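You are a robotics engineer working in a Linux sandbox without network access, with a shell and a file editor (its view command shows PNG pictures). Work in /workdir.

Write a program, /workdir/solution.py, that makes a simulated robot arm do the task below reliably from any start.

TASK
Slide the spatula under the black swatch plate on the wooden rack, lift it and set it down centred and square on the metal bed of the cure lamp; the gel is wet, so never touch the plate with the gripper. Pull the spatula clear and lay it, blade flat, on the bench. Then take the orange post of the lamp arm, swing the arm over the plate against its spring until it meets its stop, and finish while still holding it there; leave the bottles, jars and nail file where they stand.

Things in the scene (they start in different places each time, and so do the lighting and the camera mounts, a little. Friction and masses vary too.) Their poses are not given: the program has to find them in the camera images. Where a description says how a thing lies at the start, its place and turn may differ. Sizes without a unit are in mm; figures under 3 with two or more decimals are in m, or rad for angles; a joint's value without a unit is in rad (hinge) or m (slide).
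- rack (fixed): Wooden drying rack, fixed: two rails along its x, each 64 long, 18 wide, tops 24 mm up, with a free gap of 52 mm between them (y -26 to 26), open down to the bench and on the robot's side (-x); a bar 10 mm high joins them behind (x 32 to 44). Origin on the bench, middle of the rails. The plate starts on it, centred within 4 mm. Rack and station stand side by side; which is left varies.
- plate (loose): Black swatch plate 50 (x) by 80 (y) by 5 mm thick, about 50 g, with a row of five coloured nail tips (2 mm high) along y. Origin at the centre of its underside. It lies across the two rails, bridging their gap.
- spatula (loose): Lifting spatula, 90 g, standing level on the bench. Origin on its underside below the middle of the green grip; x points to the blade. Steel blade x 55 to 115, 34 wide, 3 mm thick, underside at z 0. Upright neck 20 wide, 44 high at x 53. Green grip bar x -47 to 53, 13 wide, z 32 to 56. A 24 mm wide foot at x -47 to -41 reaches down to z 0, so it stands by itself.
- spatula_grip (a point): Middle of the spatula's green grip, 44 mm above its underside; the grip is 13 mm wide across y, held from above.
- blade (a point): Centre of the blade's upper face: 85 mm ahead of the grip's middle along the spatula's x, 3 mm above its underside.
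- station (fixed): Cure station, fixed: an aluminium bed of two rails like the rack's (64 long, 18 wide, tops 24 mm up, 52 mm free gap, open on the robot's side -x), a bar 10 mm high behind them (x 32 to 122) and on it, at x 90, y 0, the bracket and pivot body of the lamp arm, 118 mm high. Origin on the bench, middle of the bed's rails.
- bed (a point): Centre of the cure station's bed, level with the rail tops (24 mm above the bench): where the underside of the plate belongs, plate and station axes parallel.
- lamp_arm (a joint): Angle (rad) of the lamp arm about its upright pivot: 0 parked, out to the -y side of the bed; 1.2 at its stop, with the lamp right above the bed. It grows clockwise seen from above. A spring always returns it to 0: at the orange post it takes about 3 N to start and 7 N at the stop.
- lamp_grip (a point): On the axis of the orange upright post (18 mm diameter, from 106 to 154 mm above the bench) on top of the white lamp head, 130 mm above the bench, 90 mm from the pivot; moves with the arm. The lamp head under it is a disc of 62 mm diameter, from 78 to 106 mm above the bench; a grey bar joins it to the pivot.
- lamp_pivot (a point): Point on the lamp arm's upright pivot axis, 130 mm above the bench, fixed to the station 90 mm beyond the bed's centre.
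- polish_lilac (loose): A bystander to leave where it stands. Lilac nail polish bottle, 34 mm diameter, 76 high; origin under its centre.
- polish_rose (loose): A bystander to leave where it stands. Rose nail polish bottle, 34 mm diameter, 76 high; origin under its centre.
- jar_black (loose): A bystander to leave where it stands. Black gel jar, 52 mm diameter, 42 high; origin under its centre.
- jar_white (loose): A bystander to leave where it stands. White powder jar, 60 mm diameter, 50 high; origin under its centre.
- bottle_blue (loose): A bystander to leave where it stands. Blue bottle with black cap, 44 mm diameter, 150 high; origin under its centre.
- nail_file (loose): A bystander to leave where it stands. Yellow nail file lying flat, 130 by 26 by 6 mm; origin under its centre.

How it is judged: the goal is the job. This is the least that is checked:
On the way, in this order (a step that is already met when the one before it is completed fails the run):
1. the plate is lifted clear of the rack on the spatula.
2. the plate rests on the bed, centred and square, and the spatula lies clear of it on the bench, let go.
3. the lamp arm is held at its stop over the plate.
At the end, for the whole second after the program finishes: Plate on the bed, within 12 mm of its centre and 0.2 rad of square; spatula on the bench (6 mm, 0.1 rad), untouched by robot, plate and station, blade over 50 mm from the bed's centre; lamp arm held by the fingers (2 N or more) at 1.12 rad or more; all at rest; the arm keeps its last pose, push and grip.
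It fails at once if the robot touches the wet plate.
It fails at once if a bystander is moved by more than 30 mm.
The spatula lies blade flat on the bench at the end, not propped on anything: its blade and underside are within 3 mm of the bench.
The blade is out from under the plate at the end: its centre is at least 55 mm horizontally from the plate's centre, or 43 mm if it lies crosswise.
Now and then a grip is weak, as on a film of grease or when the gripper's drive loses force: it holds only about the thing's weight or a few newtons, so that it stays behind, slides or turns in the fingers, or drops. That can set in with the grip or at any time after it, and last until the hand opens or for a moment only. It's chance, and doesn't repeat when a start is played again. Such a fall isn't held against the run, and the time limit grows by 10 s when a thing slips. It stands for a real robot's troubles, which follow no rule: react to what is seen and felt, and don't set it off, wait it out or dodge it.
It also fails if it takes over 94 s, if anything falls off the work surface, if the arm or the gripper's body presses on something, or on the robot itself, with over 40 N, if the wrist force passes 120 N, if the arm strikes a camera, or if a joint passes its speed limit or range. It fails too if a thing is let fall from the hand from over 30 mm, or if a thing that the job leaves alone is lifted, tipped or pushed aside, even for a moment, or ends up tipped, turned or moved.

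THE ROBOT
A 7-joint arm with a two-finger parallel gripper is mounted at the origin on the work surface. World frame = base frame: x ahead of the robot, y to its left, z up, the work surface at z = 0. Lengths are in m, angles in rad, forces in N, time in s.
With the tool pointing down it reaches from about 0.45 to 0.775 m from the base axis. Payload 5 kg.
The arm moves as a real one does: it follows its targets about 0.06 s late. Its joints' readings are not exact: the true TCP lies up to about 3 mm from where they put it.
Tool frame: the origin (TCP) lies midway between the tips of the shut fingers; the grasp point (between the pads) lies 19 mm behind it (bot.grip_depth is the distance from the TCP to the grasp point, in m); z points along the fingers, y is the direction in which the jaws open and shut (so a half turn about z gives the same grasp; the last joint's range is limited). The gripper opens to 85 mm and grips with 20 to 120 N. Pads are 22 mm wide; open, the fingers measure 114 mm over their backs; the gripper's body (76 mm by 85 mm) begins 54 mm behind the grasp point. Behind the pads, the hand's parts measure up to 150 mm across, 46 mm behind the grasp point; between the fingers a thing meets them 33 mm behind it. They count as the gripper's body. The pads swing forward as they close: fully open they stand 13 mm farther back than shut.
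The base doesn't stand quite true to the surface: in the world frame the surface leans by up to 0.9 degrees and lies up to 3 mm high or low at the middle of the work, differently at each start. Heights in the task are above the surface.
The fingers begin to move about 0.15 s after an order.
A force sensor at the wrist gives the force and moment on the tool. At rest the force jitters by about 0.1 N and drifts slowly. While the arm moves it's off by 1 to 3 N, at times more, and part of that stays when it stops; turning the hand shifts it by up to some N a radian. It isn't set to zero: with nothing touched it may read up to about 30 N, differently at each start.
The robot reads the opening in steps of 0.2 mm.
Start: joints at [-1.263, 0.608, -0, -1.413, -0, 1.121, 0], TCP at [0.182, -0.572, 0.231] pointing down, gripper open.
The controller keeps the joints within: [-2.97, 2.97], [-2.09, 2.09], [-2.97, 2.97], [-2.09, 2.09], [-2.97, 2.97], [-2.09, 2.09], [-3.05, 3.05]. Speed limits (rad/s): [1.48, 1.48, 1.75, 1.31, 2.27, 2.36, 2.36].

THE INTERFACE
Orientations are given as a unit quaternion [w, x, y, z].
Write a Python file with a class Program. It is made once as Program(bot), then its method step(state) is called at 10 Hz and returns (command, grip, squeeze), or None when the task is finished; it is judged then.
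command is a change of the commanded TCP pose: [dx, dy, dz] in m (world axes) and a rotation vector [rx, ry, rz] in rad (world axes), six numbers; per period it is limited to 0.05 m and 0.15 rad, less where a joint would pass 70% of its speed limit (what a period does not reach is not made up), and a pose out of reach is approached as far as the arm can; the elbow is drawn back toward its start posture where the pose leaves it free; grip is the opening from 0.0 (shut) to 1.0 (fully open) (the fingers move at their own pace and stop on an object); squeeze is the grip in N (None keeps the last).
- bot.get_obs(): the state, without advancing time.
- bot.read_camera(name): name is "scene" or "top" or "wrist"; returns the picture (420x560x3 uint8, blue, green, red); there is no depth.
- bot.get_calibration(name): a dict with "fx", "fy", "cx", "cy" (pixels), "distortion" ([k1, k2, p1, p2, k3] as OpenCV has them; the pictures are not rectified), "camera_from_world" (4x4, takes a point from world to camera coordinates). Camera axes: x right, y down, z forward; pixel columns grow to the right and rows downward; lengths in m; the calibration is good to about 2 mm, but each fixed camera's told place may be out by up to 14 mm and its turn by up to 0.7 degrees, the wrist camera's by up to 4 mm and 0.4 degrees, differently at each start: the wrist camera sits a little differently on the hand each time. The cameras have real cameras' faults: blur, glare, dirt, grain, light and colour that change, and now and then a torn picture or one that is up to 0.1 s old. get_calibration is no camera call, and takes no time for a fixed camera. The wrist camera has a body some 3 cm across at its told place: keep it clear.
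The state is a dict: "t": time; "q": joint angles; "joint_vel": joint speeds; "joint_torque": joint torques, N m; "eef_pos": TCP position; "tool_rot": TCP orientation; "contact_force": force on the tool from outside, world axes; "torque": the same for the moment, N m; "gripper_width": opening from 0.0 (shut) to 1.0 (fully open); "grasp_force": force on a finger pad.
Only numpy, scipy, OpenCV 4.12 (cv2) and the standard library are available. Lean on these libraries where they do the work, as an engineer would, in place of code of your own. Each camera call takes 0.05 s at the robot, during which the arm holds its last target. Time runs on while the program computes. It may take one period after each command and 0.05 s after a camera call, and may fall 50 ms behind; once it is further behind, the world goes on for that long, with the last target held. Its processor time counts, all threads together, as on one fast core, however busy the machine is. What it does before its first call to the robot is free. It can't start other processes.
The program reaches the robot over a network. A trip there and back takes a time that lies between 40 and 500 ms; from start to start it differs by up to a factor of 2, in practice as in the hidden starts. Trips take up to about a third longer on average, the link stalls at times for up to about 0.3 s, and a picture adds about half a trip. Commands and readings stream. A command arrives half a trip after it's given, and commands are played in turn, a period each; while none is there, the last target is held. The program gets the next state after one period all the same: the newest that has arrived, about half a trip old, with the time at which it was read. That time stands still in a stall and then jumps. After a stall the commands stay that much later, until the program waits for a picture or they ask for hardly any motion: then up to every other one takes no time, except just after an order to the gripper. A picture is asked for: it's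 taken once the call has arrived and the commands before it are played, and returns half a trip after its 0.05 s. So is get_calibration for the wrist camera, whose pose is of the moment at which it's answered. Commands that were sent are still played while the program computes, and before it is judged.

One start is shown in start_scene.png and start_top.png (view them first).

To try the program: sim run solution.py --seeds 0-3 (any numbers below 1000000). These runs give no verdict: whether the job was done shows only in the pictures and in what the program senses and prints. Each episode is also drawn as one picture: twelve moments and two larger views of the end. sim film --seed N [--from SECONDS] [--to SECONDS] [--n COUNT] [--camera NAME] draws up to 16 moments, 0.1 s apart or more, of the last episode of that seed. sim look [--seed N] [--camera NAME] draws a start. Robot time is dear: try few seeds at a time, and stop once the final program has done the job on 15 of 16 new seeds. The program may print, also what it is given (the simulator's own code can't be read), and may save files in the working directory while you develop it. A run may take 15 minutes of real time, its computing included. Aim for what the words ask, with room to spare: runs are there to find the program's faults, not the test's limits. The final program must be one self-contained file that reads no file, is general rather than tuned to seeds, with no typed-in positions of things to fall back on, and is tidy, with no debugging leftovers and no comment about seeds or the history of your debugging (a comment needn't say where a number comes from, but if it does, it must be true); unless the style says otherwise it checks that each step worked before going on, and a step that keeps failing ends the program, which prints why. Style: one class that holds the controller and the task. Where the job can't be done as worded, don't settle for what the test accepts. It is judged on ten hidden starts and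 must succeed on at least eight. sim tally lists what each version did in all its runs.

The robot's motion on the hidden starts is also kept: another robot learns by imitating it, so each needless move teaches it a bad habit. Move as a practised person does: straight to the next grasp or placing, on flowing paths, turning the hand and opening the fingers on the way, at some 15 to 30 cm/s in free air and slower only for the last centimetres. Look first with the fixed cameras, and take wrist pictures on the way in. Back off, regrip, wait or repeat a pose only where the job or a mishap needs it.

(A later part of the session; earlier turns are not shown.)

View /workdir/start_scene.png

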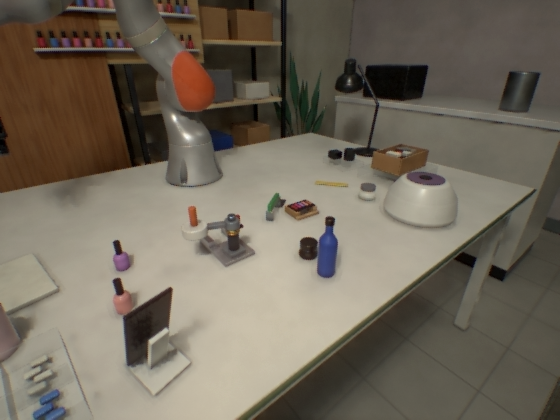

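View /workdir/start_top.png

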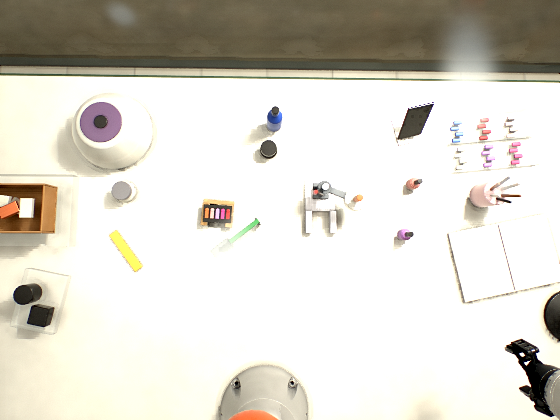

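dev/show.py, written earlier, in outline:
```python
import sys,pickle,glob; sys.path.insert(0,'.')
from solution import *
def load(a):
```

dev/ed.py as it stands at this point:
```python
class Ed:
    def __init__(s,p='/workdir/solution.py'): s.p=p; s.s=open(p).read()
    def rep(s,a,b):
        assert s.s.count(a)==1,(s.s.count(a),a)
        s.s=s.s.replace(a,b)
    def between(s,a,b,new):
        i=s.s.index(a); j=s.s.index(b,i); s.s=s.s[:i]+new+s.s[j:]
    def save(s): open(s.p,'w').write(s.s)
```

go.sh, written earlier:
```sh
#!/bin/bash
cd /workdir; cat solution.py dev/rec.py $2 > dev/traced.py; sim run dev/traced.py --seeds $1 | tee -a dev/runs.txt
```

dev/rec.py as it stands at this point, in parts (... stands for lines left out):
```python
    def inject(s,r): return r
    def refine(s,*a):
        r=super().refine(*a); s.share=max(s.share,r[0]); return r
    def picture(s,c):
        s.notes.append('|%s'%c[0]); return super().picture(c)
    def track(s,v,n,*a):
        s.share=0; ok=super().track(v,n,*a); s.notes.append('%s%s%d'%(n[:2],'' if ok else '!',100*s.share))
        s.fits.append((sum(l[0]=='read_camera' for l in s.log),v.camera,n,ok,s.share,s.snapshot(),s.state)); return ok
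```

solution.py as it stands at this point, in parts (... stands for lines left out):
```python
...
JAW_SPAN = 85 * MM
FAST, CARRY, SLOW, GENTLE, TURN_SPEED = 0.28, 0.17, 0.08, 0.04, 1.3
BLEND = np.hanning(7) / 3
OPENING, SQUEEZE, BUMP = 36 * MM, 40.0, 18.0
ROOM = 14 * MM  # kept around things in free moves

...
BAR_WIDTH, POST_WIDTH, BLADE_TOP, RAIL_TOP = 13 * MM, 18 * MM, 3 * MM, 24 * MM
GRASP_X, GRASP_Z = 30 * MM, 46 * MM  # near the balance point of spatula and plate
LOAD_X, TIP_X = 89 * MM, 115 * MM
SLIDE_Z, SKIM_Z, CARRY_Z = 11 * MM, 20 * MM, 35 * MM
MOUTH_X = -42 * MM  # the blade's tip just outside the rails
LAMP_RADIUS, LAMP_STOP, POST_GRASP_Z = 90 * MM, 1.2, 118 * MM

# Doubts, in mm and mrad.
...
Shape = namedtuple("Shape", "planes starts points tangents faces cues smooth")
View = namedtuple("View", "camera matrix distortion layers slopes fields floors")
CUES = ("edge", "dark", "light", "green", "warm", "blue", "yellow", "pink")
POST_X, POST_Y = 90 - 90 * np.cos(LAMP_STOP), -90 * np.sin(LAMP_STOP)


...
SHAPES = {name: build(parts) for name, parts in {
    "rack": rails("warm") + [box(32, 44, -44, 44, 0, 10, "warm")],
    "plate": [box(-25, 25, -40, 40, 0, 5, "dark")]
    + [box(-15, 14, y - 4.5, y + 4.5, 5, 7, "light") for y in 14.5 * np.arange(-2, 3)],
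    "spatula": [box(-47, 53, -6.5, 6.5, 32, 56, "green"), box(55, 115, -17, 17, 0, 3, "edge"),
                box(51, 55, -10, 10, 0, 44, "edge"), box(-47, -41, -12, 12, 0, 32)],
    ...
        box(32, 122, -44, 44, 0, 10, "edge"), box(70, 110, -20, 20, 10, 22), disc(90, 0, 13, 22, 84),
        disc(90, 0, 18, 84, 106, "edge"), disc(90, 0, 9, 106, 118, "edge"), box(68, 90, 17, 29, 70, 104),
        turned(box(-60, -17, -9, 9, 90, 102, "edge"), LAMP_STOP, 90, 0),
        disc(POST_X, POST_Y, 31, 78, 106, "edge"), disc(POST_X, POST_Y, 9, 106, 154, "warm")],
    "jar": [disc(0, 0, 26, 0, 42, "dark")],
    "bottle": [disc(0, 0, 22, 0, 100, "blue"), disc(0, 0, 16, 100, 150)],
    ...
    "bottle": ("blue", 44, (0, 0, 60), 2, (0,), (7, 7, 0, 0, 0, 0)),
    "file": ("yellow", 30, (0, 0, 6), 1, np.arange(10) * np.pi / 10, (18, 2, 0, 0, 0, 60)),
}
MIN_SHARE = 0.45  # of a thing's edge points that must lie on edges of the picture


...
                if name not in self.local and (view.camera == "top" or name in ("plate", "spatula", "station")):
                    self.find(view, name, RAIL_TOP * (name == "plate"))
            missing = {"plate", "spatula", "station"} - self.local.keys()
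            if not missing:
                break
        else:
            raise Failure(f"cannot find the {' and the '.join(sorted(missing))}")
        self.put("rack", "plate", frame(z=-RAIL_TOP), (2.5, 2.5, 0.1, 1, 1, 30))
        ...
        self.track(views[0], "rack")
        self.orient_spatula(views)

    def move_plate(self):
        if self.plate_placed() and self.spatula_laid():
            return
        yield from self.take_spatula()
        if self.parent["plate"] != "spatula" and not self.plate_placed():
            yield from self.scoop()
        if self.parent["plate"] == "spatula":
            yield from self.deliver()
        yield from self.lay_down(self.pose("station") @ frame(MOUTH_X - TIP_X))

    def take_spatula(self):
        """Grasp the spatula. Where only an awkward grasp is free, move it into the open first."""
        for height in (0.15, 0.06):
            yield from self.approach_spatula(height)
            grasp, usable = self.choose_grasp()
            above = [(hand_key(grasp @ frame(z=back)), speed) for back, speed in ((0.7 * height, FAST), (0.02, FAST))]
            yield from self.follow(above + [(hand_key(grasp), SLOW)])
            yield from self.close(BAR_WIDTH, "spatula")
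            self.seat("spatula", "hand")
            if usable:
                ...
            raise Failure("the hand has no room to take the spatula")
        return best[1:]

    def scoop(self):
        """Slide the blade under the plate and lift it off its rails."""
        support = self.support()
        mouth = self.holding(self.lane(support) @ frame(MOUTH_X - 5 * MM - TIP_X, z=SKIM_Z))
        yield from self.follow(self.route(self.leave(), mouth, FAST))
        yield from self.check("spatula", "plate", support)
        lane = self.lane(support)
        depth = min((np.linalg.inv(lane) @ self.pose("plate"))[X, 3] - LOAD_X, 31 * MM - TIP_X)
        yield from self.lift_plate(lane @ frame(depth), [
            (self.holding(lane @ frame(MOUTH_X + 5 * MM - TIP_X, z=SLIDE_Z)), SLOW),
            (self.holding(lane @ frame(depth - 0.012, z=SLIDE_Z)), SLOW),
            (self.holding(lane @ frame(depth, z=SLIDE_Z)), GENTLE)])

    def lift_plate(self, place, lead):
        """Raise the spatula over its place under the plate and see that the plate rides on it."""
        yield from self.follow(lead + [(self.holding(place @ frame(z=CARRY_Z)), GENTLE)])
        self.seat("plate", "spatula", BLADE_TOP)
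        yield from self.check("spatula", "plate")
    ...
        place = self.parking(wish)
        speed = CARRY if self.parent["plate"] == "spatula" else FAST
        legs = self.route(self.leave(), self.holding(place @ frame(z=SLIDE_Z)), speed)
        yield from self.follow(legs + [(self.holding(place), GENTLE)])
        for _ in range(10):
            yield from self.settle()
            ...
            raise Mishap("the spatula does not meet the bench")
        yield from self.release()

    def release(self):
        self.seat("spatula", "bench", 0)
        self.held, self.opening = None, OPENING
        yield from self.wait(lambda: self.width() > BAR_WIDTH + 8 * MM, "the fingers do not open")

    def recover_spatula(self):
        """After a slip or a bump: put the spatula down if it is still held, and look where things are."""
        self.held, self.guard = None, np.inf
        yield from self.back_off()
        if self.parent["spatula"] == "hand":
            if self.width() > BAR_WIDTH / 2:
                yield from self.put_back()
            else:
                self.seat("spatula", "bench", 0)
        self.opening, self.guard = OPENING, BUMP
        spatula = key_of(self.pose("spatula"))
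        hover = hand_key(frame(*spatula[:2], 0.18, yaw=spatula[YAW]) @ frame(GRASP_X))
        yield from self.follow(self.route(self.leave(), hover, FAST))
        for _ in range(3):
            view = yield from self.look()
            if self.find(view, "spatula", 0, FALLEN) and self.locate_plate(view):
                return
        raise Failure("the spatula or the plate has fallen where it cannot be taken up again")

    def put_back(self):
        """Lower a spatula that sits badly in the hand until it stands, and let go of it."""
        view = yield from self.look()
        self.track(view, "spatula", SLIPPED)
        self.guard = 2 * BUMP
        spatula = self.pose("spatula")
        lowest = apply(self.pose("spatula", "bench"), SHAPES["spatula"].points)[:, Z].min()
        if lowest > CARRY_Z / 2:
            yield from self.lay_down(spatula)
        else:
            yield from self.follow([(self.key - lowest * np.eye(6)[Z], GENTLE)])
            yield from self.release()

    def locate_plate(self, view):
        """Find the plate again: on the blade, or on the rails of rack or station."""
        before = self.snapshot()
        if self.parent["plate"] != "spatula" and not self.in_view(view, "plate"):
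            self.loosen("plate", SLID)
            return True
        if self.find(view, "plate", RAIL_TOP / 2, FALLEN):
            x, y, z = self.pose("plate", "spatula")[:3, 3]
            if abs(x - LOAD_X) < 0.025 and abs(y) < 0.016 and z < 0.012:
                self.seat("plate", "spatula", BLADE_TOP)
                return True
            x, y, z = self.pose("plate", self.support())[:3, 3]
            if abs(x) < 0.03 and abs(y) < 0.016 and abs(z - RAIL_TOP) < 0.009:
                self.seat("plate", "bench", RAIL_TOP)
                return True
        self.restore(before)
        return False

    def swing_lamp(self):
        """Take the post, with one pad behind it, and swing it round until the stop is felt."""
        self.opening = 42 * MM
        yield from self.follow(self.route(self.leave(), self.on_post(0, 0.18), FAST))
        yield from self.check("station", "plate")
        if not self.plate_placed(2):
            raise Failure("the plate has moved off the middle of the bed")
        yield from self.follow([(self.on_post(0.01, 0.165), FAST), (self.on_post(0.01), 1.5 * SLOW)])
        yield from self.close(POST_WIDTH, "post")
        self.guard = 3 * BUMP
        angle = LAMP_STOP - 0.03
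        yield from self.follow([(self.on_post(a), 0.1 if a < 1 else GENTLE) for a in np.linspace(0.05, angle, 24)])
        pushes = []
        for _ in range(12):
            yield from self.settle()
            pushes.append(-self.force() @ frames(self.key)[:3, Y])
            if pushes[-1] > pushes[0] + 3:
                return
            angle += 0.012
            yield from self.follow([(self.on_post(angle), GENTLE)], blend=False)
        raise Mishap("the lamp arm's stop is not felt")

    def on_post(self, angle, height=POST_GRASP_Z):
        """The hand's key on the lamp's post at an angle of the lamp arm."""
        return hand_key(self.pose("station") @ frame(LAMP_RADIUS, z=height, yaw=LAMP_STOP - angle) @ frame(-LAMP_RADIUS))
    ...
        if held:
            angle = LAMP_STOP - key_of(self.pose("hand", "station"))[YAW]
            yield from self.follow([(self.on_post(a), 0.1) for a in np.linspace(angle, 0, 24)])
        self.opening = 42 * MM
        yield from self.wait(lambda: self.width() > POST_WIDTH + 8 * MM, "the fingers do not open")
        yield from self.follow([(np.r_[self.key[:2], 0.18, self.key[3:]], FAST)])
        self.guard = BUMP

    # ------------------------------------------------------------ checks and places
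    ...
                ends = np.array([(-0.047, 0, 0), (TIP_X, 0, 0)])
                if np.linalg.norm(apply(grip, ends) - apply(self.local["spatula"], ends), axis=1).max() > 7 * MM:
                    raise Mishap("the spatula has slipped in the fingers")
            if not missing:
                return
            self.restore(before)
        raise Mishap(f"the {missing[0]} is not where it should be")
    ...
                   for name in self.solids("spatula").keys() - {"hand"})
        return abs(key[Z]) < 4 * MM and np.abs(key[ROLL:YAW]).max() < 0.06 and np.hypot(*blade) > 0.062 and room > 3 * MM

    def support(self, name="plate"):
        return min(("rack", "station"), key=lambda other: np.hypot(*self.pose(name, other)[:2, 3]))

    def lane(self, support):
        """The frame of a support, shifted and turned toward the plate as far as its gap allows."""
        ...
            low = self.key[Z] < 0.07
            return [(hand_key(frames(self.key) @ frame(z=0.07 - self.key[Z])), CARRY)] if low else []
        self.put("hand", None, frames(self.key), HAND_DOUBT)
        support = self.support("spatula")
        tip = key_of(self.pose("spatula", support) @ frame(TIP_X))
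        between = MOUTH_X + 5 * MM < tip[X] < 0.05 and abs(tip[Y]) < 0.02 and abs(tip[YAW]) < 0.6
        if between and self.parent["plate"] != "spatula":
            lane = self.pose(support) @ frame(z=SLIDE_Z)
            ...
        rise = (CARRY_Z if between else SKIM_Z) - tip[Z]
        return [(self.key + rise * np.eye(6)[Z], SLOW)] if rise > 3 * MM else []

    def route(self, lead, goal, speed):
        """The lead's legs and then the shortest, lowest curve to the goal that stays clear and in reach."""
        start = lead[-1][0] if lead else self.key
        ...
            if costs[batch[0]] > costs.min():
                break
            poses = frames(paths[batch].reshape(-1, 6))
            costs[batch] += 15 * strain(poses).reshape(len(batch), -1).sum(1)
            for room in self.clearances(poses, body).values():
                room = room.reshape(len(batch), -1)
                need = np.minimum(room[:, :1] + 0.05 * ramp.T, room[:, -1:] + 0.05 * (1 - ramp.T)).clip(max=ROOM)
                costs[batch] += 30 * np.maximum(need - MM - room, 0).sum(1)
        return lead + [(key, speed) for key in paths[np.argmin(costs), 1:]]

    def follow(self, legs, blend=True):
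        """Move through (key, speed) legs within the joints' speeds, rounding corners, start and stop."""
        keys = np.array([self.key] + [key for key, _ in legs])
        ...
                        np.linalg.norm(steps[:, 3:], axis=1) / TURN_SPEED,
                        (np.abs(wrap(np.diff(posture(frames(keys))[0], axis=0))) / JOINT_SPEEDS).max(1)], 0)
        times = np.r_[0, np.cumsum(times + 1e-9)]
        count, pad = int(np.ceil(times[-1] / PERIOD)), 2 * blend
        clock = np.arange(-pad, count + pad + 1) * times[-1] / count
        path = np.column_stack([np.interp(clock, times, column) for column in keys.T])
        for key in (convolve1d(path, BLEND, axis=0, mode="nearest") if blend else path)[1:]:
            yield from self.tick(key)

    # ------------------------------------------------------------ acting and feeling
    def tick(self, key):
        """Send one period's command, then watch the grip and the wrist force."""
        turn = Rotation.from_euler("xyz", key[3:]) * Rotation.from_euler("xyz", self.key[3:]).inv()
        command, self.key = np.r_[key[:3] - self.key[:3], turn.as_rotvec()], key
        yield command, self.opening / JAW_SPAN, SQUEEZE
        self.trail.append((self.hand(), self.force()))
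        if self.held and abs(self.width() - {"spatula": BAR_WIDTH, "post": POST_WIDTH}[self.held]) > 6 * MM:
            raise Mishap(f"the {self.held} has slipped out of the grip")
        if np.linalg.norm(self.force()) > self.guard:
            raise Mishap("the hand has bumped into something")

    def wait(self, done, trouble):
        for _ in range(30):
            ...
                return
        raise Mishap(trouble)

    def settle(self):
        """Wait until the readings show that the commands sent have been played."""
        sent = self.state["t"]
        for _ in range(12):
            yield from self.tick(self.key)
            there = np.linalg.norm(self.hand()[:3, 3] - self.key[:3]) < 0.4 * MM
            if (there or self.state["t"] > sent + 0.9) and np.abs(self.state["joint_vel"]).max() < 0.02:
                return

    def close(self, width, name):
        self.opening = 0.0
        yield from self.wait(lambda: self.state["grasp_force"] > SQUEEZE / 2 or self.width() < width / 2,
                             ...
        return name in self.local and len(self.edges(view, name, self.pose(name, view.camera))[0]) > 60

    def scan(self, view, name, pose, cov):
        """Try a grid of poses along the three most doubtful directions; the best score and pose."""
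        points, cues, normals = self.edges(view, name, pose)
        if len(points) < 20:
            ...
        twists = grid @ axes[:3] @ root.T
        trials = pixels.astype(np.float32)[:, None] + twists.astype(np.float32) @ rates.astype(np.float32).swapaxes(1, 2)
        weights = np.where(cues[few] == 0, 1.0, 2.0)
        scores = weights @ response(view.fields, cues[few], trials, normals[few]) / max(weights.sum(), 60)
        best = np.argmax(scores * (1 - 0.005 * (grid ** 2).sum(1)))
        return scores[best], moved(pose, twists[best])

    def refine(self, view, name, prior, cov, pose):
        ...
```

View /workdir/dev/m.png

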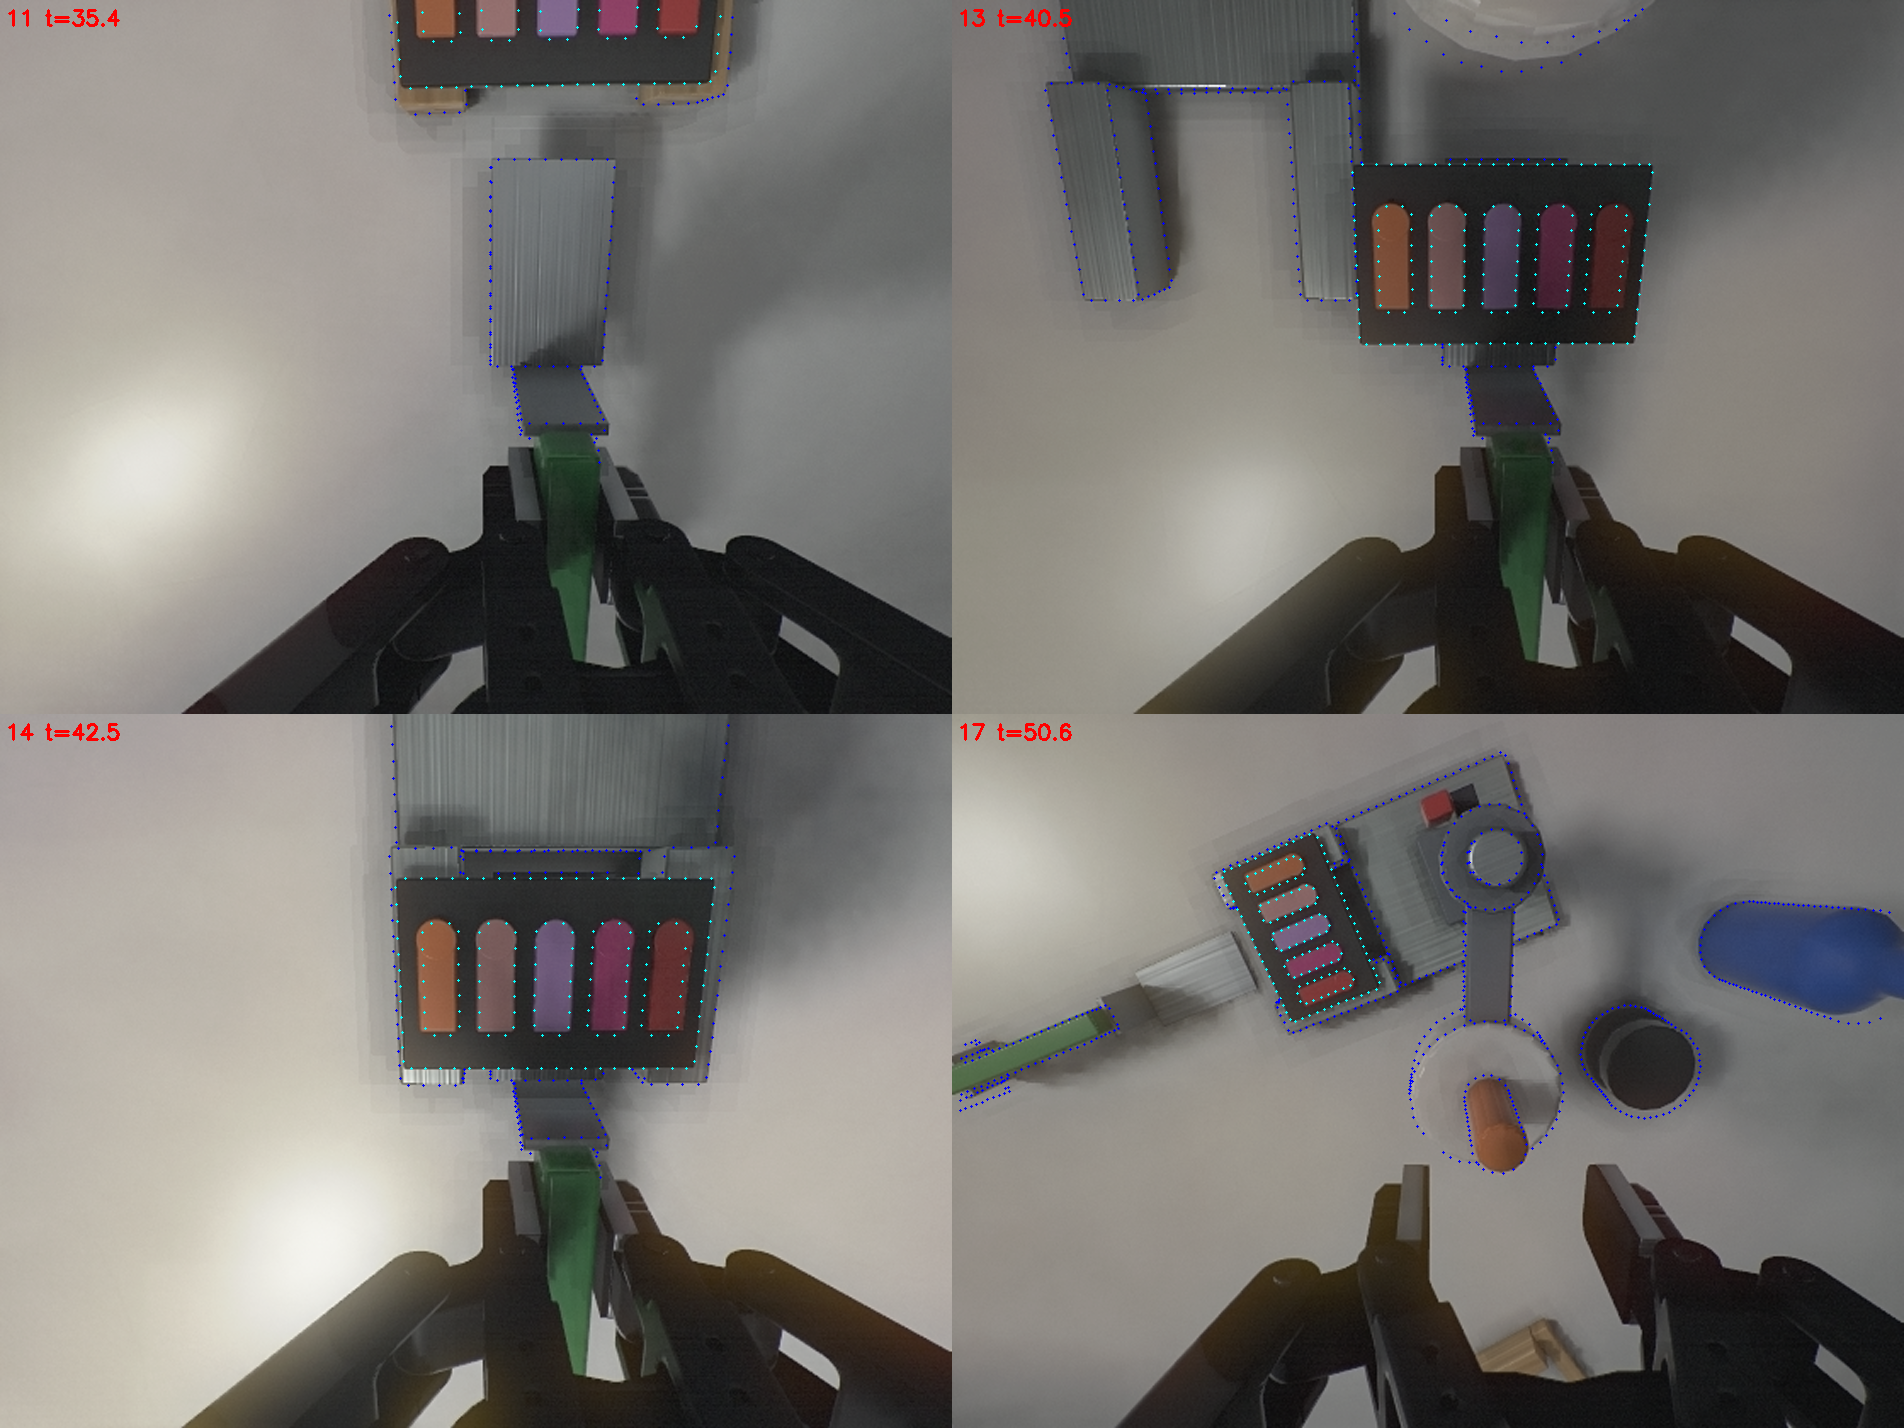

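```bash
cd /workdir; cat > dev/rect.py <<'E'
import sys; sys.path.insert(0,'dev')
from show import *
log,fits=load('0')
pics=[(l[1][0],l[2]) for l in log if l[0]=='read_camera'];cal={l[1][0]:l[2] for l in log if l[0]=='get_calibration'};ims=[]
def rect(i,name,z,cx,cy,h):
    c,im=pics[i];f=[x for x in fits if x[0]<=i+1][-1];p=Program(None);p.restore(f[5]);p.state=f[6];v=make_view(c,im,cal[c])
    g=np.linspace(-h,h,601);Y_,X_=np.meshgrid(cy-g,cx-g);P=np.c_[X_.ravel(),Y_.ravel(),z+0*X_.ravel()]*MM
    uv=cv2.projectPoints(apply(p.pose(name,c),P),np.zeros(3),np.zeros(3),v.matrix,v.distortion)[0].reshape(601,601,2).astype(np.float32)
    o=cv2.convertScaleAbs(cv2.remap(im,uv,None,cv2.INTER_CUBIC),alpha=1.5)
    for t in range(-h,h+1,5):
        k=int(round((t+h)*300/h));L=14 if t%10==0 else 6
        for a in (0,300,586): cv2.line(o,(k,a),(k,a+L),(0,0,255));cv2.line(o,(a,k),(a+L,k),(0,0,255))
    return o
ims=[rect(14,'plate',7,0,0,50),rect(13,'plate',7,0,0,50),rect(17,'station',106,POST_X,POST_Y,50),rect(17,'station',106,90,0,50),rect(10,'spatula',56,0,0,60),rect(11,'spatula',3,85,0,50)]
cv2.imwrite('dev/m.png',np.vstack([np.hstack(ims[:3]),np.hstack(ims[3:])]))
for f in fits[-22:]:
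    p=Program(None);p.restore(f[5]);print(f[0],f[2],'pl/sp',key_of(p.pose('plate','spatula'))*1000,'pl/st',key_of(p.pose('plate','station'))*1000,'sp',key_of(p.local['spatula'])*1000,'cam',p.local['wrist'][:3,3]*1000)
E
python3 dev/rect.py
```

View /workdir/dev/m.png

```text
8 spatula pl/sp [ -187.4  -119.3    24.      0.     -0.5 -1280.4] pl/st [  -2.9 -346.7   24.4   -1.2   -0.8  165.9] sp [ -95.   -14.7   -0.     0.4    0.2 1419. ] cam [ 83.5  18.3 143.9]
9 station pl/sp [ -187.4  -119.3    24.      0.1    -0.5 -1280.4] pl/st [  -3.  -346.6   24.3   -1.1   -0.9  165.7] sp [ -95.   -14.7   -0.     0.4    0.2 1419. ] cam [ 83.5  18.4 143.9]
9 spatula pl/sp [ 191.6  119.1   24.     0.1   -0.2 1860.3] pl/st [  -3.  -347.1   24.3   -1.2   -1.1  165.6] sp [  -94.4   -11.     -0.     -0.1    -0.2 -1721.7] cam [ 83.6  18.2 143.9]
10 spatula pl/sp [ -150.7  -119.8    24.1    -0.3    -0.5 -1276.2] pl/st [  -3.1 -347.3   24.3   -1.1   -1.1  165.6] sp [-100.4  -51.    -0.     0.6   -0.1 1414.7] cam [ 83.6  18.1 144.1]
11 station pl/sp [ -150.7  -119.8    24.1    -0.3    -0.5 -1276.2] pl/st [  -3.1 -347.3   24.3   -1.2   -1.2  165.4] sp [-100.4  -51.    -0.     0.6   -0.1 1414.6] cam [ 83.8  18.2 144.1]
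11 spatula pl/sp [ -152.6  -118.7    24.1    -0.2    -0.4 -1284.8] pl/st [  -3.2 -346.6   24.3   -1.    -1.2  165.4] sp [-100.4  -49.8   -0.     0.4   -0.1 1423.2] cam [ 83.6  18.4 144.1]
12 spatula pl/sp [157.3   0.    3.1  -1.1   2.7 -11.7] pl/st [  -3.2 -346.6   24.3   -1.    -1.   165.5] sp [-29.9  -0.1 -26.7   1.2  -2.7   0.3] cam [ 83.6  18.7 144. ]
12 plate pl/sp [158.5   0.9   5.2  -5.2  -0.6  14.4] pl/st [  -2.1 -345.5   24.8   -2.3   -0.5  191.2] sp [-29.9  -0.2 -26.5   1.4   1.2   0.1] cam [ 83.7  18.5 143.7]
12 rack pl/sp [158.7   0.6   3.6  -2.4   4.   14.7] pl/st [  -1.7 -346.9   25.2   -2.5   -0.2  191.3] sp [-30.1  -0.2 -26.6   1.5  -2.8  -0.8] cam [ 83.2  18.3 144.1]
13 spatula pl/sp [89.4 -0.   3.   0.   0.  -1.2] pl/st [  -1.7 -346.8   37.1    0.3    5.6  191.5] sp [-30.6  -0.3 -27.1   2.3   3.6   0.1] cam [ 83.3  18.7 144.2]
13 plate pl/sp [89.   1.2  3.1 -0.1  0.1 -0.8] pl/st [  -2.1 -345.6   37.9   -0.3    4.9  192. ] sp [-30.5  -0.4 -26.4   1.9   3.1   0.1] cam [ 83.2  18.5 144.1]
14 spatula pl/sp [88.7  1.2  3.  -0.   0.  -1.1] pl/st [-14.9 -88.8  38.5   0.1  -5.8  -0.8] sp [-30.1  -0.3 -26.2   2.2  -2.8   0.4] cam [ 83.2  18.5 144.2]
14 plate pl/sp [88.7  1.2  3.   0.   0.  -0.9] pl/st [-14.9 -88.7  38.6   0.3  -6.1  -0.5] sp [-30.1  -0.3 -26.2   2.4  -3.    0.4] cam [ 83.2  18.5 144.2]
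14 station pl/sp [88.7  1.2  3.   0.   0.  -2.3] pl/st [-15.8 -86.9  38.   -1.5  -5.3   2.4] sp [-30.4  -0.2 -26.2   1.1  -3.5   0.7] cam [ 82.8  18.9 144.2]
15 spatula pl/sp [88.7  1.2 12.8 -0.8  2.5 -2.5] pl/st [ 0.   0.  24.  -0.8 -0.6 -0. ] sp [-30.4  -0.2 -26.3   1.2  -6.6   0.9] cam [ 82.8  18.9 144.2]
15 plate pl/sp [88.7  1.1 12.8 -0.4  2.9 -1.9] pl/st [ 0.  -0.  24.  -0.6 -0.4  0.6] sp [-30.4  -0.2 -26.3   1.2  -6.7   0.9] cam [ 82.8  18.9 144.2]
15 station pl/sp [88.7  1.1 12.7  0.1  3.  -3.1] pl/st [-0.4  2.1 24.  -0.6 -0.3  0.2] sp [-30.6  -0.1 -26.3   0.4  -6.7   1.1] cam [ 82.6  19.1 144.2]
16 spatula pl/sp [153.9   1.9  13.6   0.2  64.4   0. ] pl/st [-0.4  2.1 24.  -0.6 -0.3  0.2] sp [-26.8   0.  -28.5   0.3 -70.8   1.5] cam [ 82.6  19.1 144.2]
17 spatula pl/sp [ -157.1    -2.8    24.      1.1     0.1 -3134. ] pl/st [-0.4  2.  24.  -0.8 -0.4  0.3] sp [-149.8  132.4   -0.     0.9   -0.  3101.6] cam [ 82.6  19.  144.2]
17 plate pl/sp [ -156.6    -3.1    29.8    36.4    68.3 -3134.3] pl/st [-0.9  2.4 29.8 34.5 67.8 -0.1] sp [-149.8  132.4   -0.     0.9   -0.  3101.6] cam [ 82.6  19.  144.2]
18 station pl/sp [ -156.6    -3.1    24.      1.     -0.  -3134.4] pl/st [-1.1  2.3 24.  -1.4 -1.  -0.5] sp [-149.8  132.5   -0.     1.    -0.  3100.9] cam [ 82.8  19.1 144.2]
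18 plate pl/sp [ -156.3    -2.9    24.1     1.      0.  -3134.5] pl/st [-1.8  2.  24.1 -1.2 -1.  -0.6] sp [-150.   132.3   -0.     1.    -0.  3100.6] cam [ 82.8  19.1 144.2]
```

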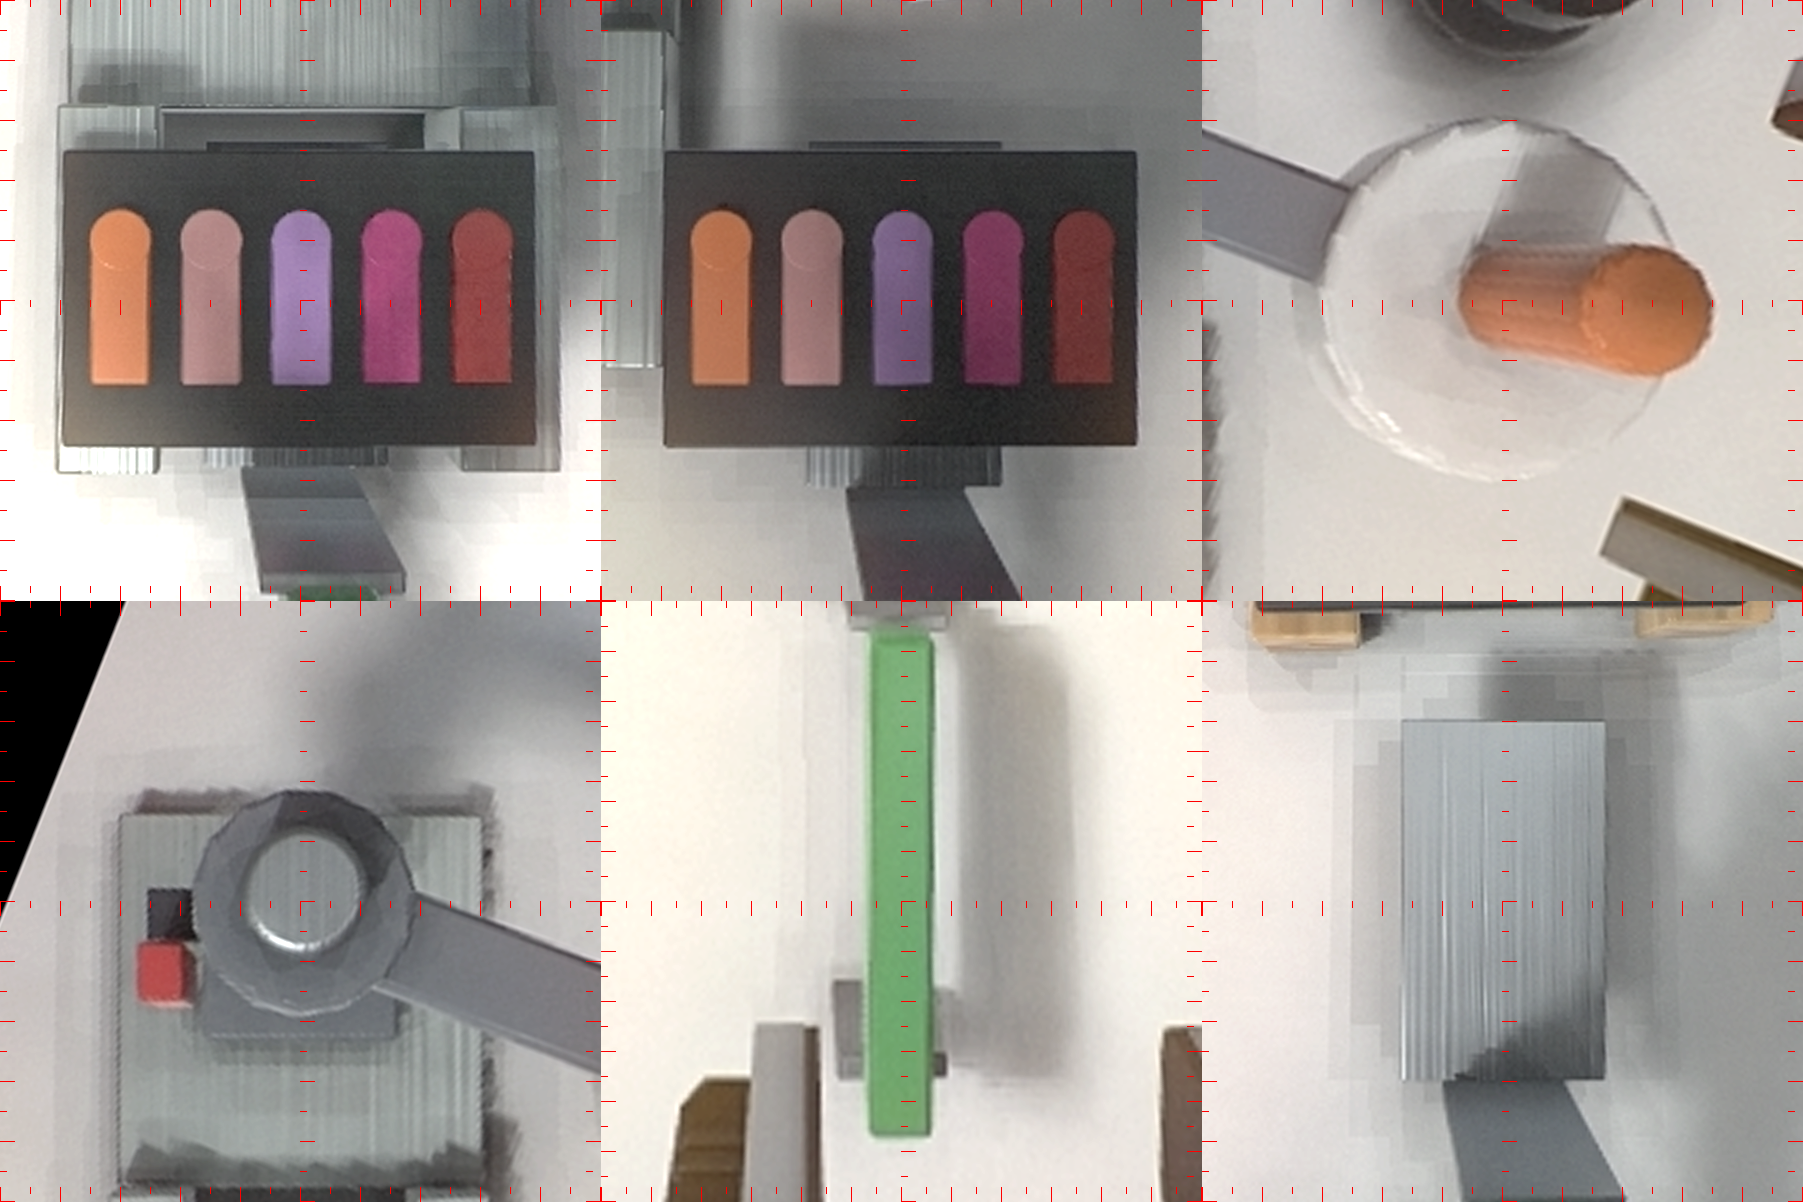

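```bash
cd /workdir; python3 - <<'E'
import sys; sys.path.insert(0,'dev')
from ed import Ed
e=Ed()
e.rep("""    + [box(-15, 14, y - 4.5, y + 4.5, 5, 7, "light") for y in 14.5 * np.arange(-2, 3)],""",
"""    + [Part(NAIL + (0, y), 5, 7, "light") for y in range(-30, 31, 15)],""")
e.rep("POST_X, POST_Y = 90 -","NAIL = np.array([(-14, -5), (10, -5), (14.5, -2.6), (14.5, 2.6), (10, 5), (-14, 5)])\nPOST_X, POST_Y = 90 -")
e.rep("""disc(POST_X, POST_Y, 31, 78, 106, "edge")""","""disc(POST_X, POST_Y, 30.3, 79, 106, "edge")""")
e.rep("OPENING, SQUEEZE, BUMP = 36 * MM, 40.0, 18.0","OPENING, SQUEEZE, BUMP = 36 * MM, 25.0, 18.0")
e.rep("SLIDE_Z, SKIM_Z, CARRY_Z = 11 * MM, 20 * MM, 35 * MM","REST_Z, SLIDE_Z, SKIM_Z, CARRY_Z = 2 * MM, 11 * MM, 20 * MM, 35 * MM")
# evidence instead of a mean score
e.rep("""        scores = weights @ response(view.fields, cues[few], trials, normals[few]) / max(weights.sum(), 60)
        best = np.argmax(scores * (1 - 0.005 * (grid ** 2).sum(1)))
        return scores[best], moved(pose, twists[best])""","""        scores = weights @ response(view.fields, cues[few], trials, normals[few])
        best = np.argmax(scores * (1 - 0.005 * (grid ** 2).sum(1)))
        return (scores[best] - CHANCE * weights.sum()) * len(points) / len(few), moved(pose, twists[best])""")
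e.rep("the best score and pose.","the best evidence and pose.")
e.rep("MIN_SHARE = 0.45","CHANCE = 0.12  # an edge point's response where there is no edge\nMIN_SHARE = 0.45")
e.between("    def move_plate(self):","    def take_spatula(self):",'''    def move_plate(self):
        """Whatever is left to do of: take the spatula, scoop, deliver, lay the spatula down."""
        if not (self.plate_placed() and self.spatula_laid()):
            yield from self.take_spatula()
            if self.parent["plate"] != "spatula" and not self.plate_placed():
                yield from self.scoop()
            if self.parent["plate"] == "spatula":
                yield from self.deliver()
            yield from self.lay_down(self.pose("station") @ frame(MOUTH_X - TIP_X))
        self.opening = POST_OPENING
        yield from self.follow(self.route(self.leave(), self.on_post(0, HOVER_Z), FAST))
        view = yield from self.check("station", "plate")
        if not self.plate_placed(1.6):
            raise Mishap("the plate has moved off the middle of the bed")
        if self.in_view(view, "spatula") and not (self.track(view, "spatula", SLID) and self.spatula_laid()):
            raise Mishap("the spatula does not stand where it was put")

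''')
e.rep("POST_GRASP_Z = 90 * MM, 1.2, 118 * MM","POST_GRASP_Z, POST_OPENING = 90 * MM, 1.2, 119 * MM, 42 * MM\nHOVER_Z = 0.18  # the fingertips clear everything on the bench")
e.between("    def scoop(self):","    def lift_plate(",'''    def scoop(self):
        """Slide the blade under the plate and lift it off its rails."""
        support = self.support("plate")
        outside = self.blade_in() != support
        if outside:
            mouth = self.holding(self.lane(support) @ frame(MOUTH_X - 5 * MM - TIP_X, z=SKIM_Z))
            yield from self.follow(self.route(self.leave(), mouth, FAST))
        yield from self.check("spatula", "plate", support)
        lane = self.lane(support)
        start = MOUTH_X + 5 * MM - TIP_X if outside else (np.linalg.inv(lane) @ self.pose("spatula"))[X, 3]
        depth = min((np.linalg.inv(lane) @ self.pose("plate"))[X, 3] - LOAD_X, 30 * MM - TIP_X)
        stages = ((start, SLOW), (max(start, depth - 0.012), SLOW), (depth, GENTLE))
        yield from self.lift_plate(lane @ frame(depth),
                                   [(self.holding(lane @ frame(x, z=SLIDE_Z)), speed) for x, speed in stages])

''')
e.between("        yield from self.follow(legs + [(self.holding(place), GENTLE)])","    def release(self):",'''        yield from self.follow(legs + [(self.holding(place @ frame(z=REST_Z)), GENTLE)])
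        yield from self.release()

''')
e.between("    def release(self):","    def on_post(",'''    def release(self):
        self.seat("spatula", "bench", 0)
        self.held, self.opening, self.guard = None, OPENING, np.inf
        yield from self.wait(lambda: self.width() > BAR_WIDTH + 3 * MM, "the fingers do not open")
        self.guard = BUMP

    def recover_spatula(self):
        """After a slip or a bump: put the spatula down if it is still held, and look where things are."""
        self.held, self.guard = None, np.inf
        yield from self.back_off()
        if self.parent["spatula"] == "hand":
            if self.width() > BAR_WIDTH / 2:
                yield from self.put_back()
            else:
                self.seat("spatula", "bench", 0)
        self.opening, self.guard = OPENING, BUMP
        spatula = key_of(self.pose("spatula"))
        hover = hand_key(frame(*spatula[:2], HOVER_Z, yaw=spatula[YAW]) @ frame(GRASP_X))
        yield from self.follow(self.route(self.leave(), hover, FAST))
        for _ in range(3):
            view = yield from self.look()
            if self.find(view, "spatula", 0, FALLEN) and self.locate_plate(view):
                return
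        raise Failure("the spatula or the plate has fallen where it cannot be taken up again")

    def put_back(self):
        """Lower a spatula that sits badly in the hand until it stands, and let go of it."""
        view = yield from self.look()
        self.track(view, "spatula", SLIPPED)
        self.guard = 3 * BUMP
        lowest = apply(self.pose("spatula", "bench"), SHAPES["spatula"].points)[:, Z].min()
        if lowest > SLIDE_Z and not self.blade_in():
            yield from self.lay_down(self.pose("spatula"))
        else:
            drop = max(self.pose("spatula", "bench")[Z, 3] - REST_Z, 0)
            yield from self.follow([(self.key - drop * np.eye(6)[Z], GENTLE)])
            yield from self.release()

    def locate_plate(self, view):
        """Find the plate again: on the rails of rack or station, or on the blade."""
        before = self.snapshot()
        if self.parent["plate"] != "spatula" and not self.in_view(view, "plate"):
            self.loosen("plate", SLID)
            return True
        if self.find(view, "plate", RAIL_TOP / 2, (6, 6, 12, 10, 10, 80)):
            for base, parent, middle, height in ((self.support("plate"), "bench", 0, RAIL_TOP),
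                                                 ("spatula", "spatula", LOAD_X, BLADE_TOP)):
                x, y = self.pose("plate", base)[:2, 3]
                if abs(x - middle) < 0.03 and abs(y) < 0.018:
                    self.seat("plate", parent, height)
                    self.loosen("plate", SLID)
                    if self.track(view, "plate"):
                        return True
                    break
        self.restore(before)
        return False

    def swing_lamp(self):
        """From above the post: take it, with one pad behind it, and swing it round until the stop is felt."""
        yield from self.follow([(self.on_post(0.01, 0.165), FAST), (self.on_post(0.01), 1.5 * SLOW)])
        yield from self.close(POST_WIDTH, "post")
        self.guard, self.trail = 3 * BUMP, []
        arc = [(self.on_post(angle), 0.1 if angle < 1.05 else GENTLE) for angle in np.linspace(0.05, LAMP_STOP, 24)]
        yield from self.follow(arc, yielding=True)
        yield from self.settle()
        stop = key_of(self.pose("station"))[YAW]
        spring = np.median([-force @ pose[:3, Y] for pose, force in self.trail
                            if 0.05 < wrap(key_of(pose)[YAW] - stop) < 0.5])
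        for _ in range(10):
            excess = -self.force() @ frames(self.key)[:3, Y] - spring
            if 4 < excess < 18:
                return
            advance = np.clip((10 - excess) / SIDE_STIFFNESS, -1.5 * MM, 0.9 * MM)
            yield from self.tick(self.key + np.r_[advance * frames(self.key)[:3, Y], 0, 0, -advance / LAMP_RADIUS])
            yield from self.settle()
        raise Mishap("the lamp arm's stop is not felt")

''')
e.rep("BLEND = ","SIDE_STIFFNESS = 13e3  # N/m, of the hand against the lamp's stop\nGIVE = np.array([8e-6, 0, 4e-6])  # m per N and period by which the hand yields along its axes\nBLEND = ")
e.rep("""        self.opening = 42 * MM
        yield from self.wait(lambda: self.width() > POST_WIDTH + 8 * MM, "the fingers do not open")
        yield from self.follow([(np.r_[self.key[:2], 0.18, self.key[3:]], FAST)])
        self.guard = BUMP
""","""        self.opening = POST_OPENING
        yield from self.wait(lambda: abs(self.width() - POST_OPENING) < 8 * MM, "the fingers do not open")
        yield from self.follow([(np.r_[self.key[:2], HOVER_Z, self.key[3:]], FAST), (self.on_post(0, HOVER_Z), FAST)])
        self.guard = BUMP
        yield from self.check("station")
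""")
e.rep("""            if not missing:
                return
            self.restore""","""            if not missing:
                return view
            self.restore""")
e.rep("""    def support(self, name="plate"):
        return min(("rack", "station"), key=lambda other: np.hypot(*self.pose(name, other)[:2, 3]))
""","""    def support(self, name):
        return min(("rack", "station"), key=lambda other: np.hypot(*self.pose(name, other)[:2, 3]))

    def blade_in(self):
        \"\"\"The support in or over whose gap the blade's tip is, if any.\"\"\"
        support = self.support("spatula")
        tip = key_of(self.pose("spatula", support) @ frame(TIP_X))
        return support if MOUTH_X + 5 * MM < tip[X] < 0.05 and abs(tip[Y]) < 0.014 and abs(tip[YAW]) < 0.5 else None
""")
e.between("        support = self.support(\"spatula\")\n        tip = key_of(self.pose(\"spatula\", support) @ frame(TIP_X))\n        between","    def route(",'''        support = self.blade_in()
        tip = key_of(self.pose("spatula", support or "bench") @ frame(TIP_X))
        if support and self.parent["plate"] != "spatula":
            lane = self.pose(support) @ frame(z=SLIDE_Z)
            return [(self.holding(lane @ frame(*tip[:2], yaw=tip[YAW]) @ frame(-TIP_X)), GENTLE),
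                    (self.holding(lane @ frame(MOUTH_X - TIP_X)), 1.5 * SLOW)]
        rise = (CARRY_Z if support else SKIM_Z) - tip[Z]
        return [(self.key + rise * np.eye(6)[Z], SLOW)] if rise > 4 * MM else []

''')
e.rep("""            costs[batch] += 15 * strain(poses).reshape(len(batch), -1).sum(1)
""","""            costs[batch] += 15 * strain(poses).reshape(len(batch), -1).sum(1)
            way = [np.linalg.norm(paths[batch, :, :3] - end[:3], axis=2) / 5 for end in (start, goal)]
""")
e.rep("""need = np.minimum(room[:, :1] + 0.05 * ramp.T, room[:, -1:] + 0.05 * (1 - ramp.T)).clip(max=ROOM)""","""need = np.minimum(room[:, :1] + way[0], room[:, -1:] + way[1]).clip(max=ROOM)""")
e.rep("def follow(self, legs, blend=True):","def follow(self, legs, yielding=False):")
e.between("        count, pad =","    # ------------------------------------------------------------ acting",'''        count = int(np.ceil(times[-1] / PERIOD))
        clock = np.arange(-2, count + 3) * times[-1] / count
        path = np.column_stack([np.interp(clock, times, column) for column in keys.T])
        give = np.zeros(3)
        for key in convolve1d(path, BLEND, axis=0, mode="nearest")[1:]:
            if yielding:
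                force = self.force() @ self.hand()[:3, :3]
                give += GIVE * (force - np.clip(force, -1, 1))
            yield from self.tick(key + np.r_[frames(key)[:3, :3] @ give, 0, 0, 0])

''')
e.between("    def settle(self):","    def close(",'''    def settle(self):
        """Come to rest and get fresh readings; the wrist camera answers once all commands are played."""
        for _ in range(2):
            yield from self.tick(self.key)
        self.bot.get_calibration("wrist")
        self.state = self.bot.get_obs()
        self.watch()

''')
e.rep("""        \"\"\"Send one period's command, then watch the grip and the wrist force.\"\"\"
""","""        \"\"\"Send one period's command.\"\"\"
""")
e.rep("""        self.trail.append((self.hand(), self.force()))
""","""        self.watch()

    def watch(self):
        self.trail.append((self.hand(), self.force()))
""")
e.rep("""            raise Mishap(f"the {self.held} has slipped out of the grip")
""","""            raise Mishap(f"the {self.held} has slipped out of the grip")
        if self.held == "spatula" and self.state["grasp_force"] < SQUEEZE / 4:
            raise Mishap("the grip has gone weak")
""")
e.save()
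e=Ed('dev/rec.py')
e.rep("s.share=0; ok=super().track(v,n,*a); s.notes.append('%s%s%d'%(n[:2],'' if ok else '!',100*s.share))",
"s.share=0; s.chi=0; s.cov0=s.belief(v,n)[1]; ok=super().track(v,n,*a); s.notes.append('%s%s%d%s'%(n[:2],'' if ok else '!',100*s.share,'(%d)'%s.chi if s.chi>12 else ''))")
e.rep("    def picture(s,c):","""    def correct(s,n,b,A,t):
        s.chi=t@np.linalg.solve(np.eye(6)+A@s.cov0,A)@t; super().correct(n,b,A,t)
    def picture(s,c):""")
e.save()
e=Ed('dev/show.py'); e.rep("cal={l[1][0]:l[2] for l in log if l[0]=='get_calibration'}","cal={l[1][0]:l[2] for l in log[::-1] if l[0]=='get_calibration'}"); e.save()
E
dev/go.sh 0,2,3
```

```text
seed 0: ran (26.67 s, 0.72 s of it while the program computed)
  peaks (forces smoothed over 0.04 s; joint_speed as a share of its limit): {'wrist_N': 15.34, 'joint_speed': 0.57}
  printed:
    Done: the plate is on the bed and the lamp is held at its stop.
    LOG dev/data/run_17992198109_16091.pkl | plate on bed [ 0.7 -1.  24.3 -0.2 -0.1 -1.5] | end force [  3.2 -12.7  -3.6] width 17.1
    |t |s pl87 sp91 st81 ja100 bo100 fi100 ra78 |w pl59 ra84 st69 ja48 sp79 |w sp75 pl100 ra100 |w sp64 pl86 |w sp68(12) pl84 st78 |w sp67 pl82 st88 |w st67 pl91 sp68
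seed 2: ran (24.57 s, 0.56 s of it while the program computed)
  peaks (forces smoothed over 0.04 s; joint_speed as a share of its limit): {'wrist_N': 15.52, 'joint_speed': 0.57}
  printed:
    Done: the plate is on the bed and the lamp is held at its stop.
    LOG dev/data/run_17992198109_16092.pkl | plate on bed [-0.1 -0.3 24.  -0.1  0.  -2.7] | end force [  6.1 -14.3   0.4] width 17.1
    |t |s pl91 sp89 st71 ja100 bo100 fi100 ra84 |w pl67 ra75 st79 sp79 |w sp82 pl53 ra92(26) |w sp78 pl84 |w sp78 pl87 st82 |w sp73 pl84 st70 |w st70 pl96 sp92
seed 3: ran (25.13 s, 0.58 s of it while the program computed)
  peaks (forces smoothed over 0.04 s; joint_speed as a share of its limit): {'wrist_N': 18.38, 'joint_speed': 0.56}
  printed:
    Done: the plate is on the bed and the lamp is held at its stop.
    LOG dev/data/run_17992198109_16093.pkl | plate on bed [-0.2  1.  24.  -0.5  0.6 -5.1] | end force [  2.2 -17.3  -1. ] width 17.1
    |t |s pl99 sp92 st81 ja97 bo98 fi100 ra85 |w pl88 ra81 sp84 |w sp78 pl93 ra78 |w sp64(14) pl84 |w sp73 pl84 st69 |w sp73 pl78 st76 |w st72 pl95 sp88
seed 0 drawn, picture: /workdir/pics/film_5_0.png
seed 2 drawn, picture: /workdir/pics/film_5_2.png
seed 3 drawn, picture: /workdir/pics/film_5_3.png
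3 run
```

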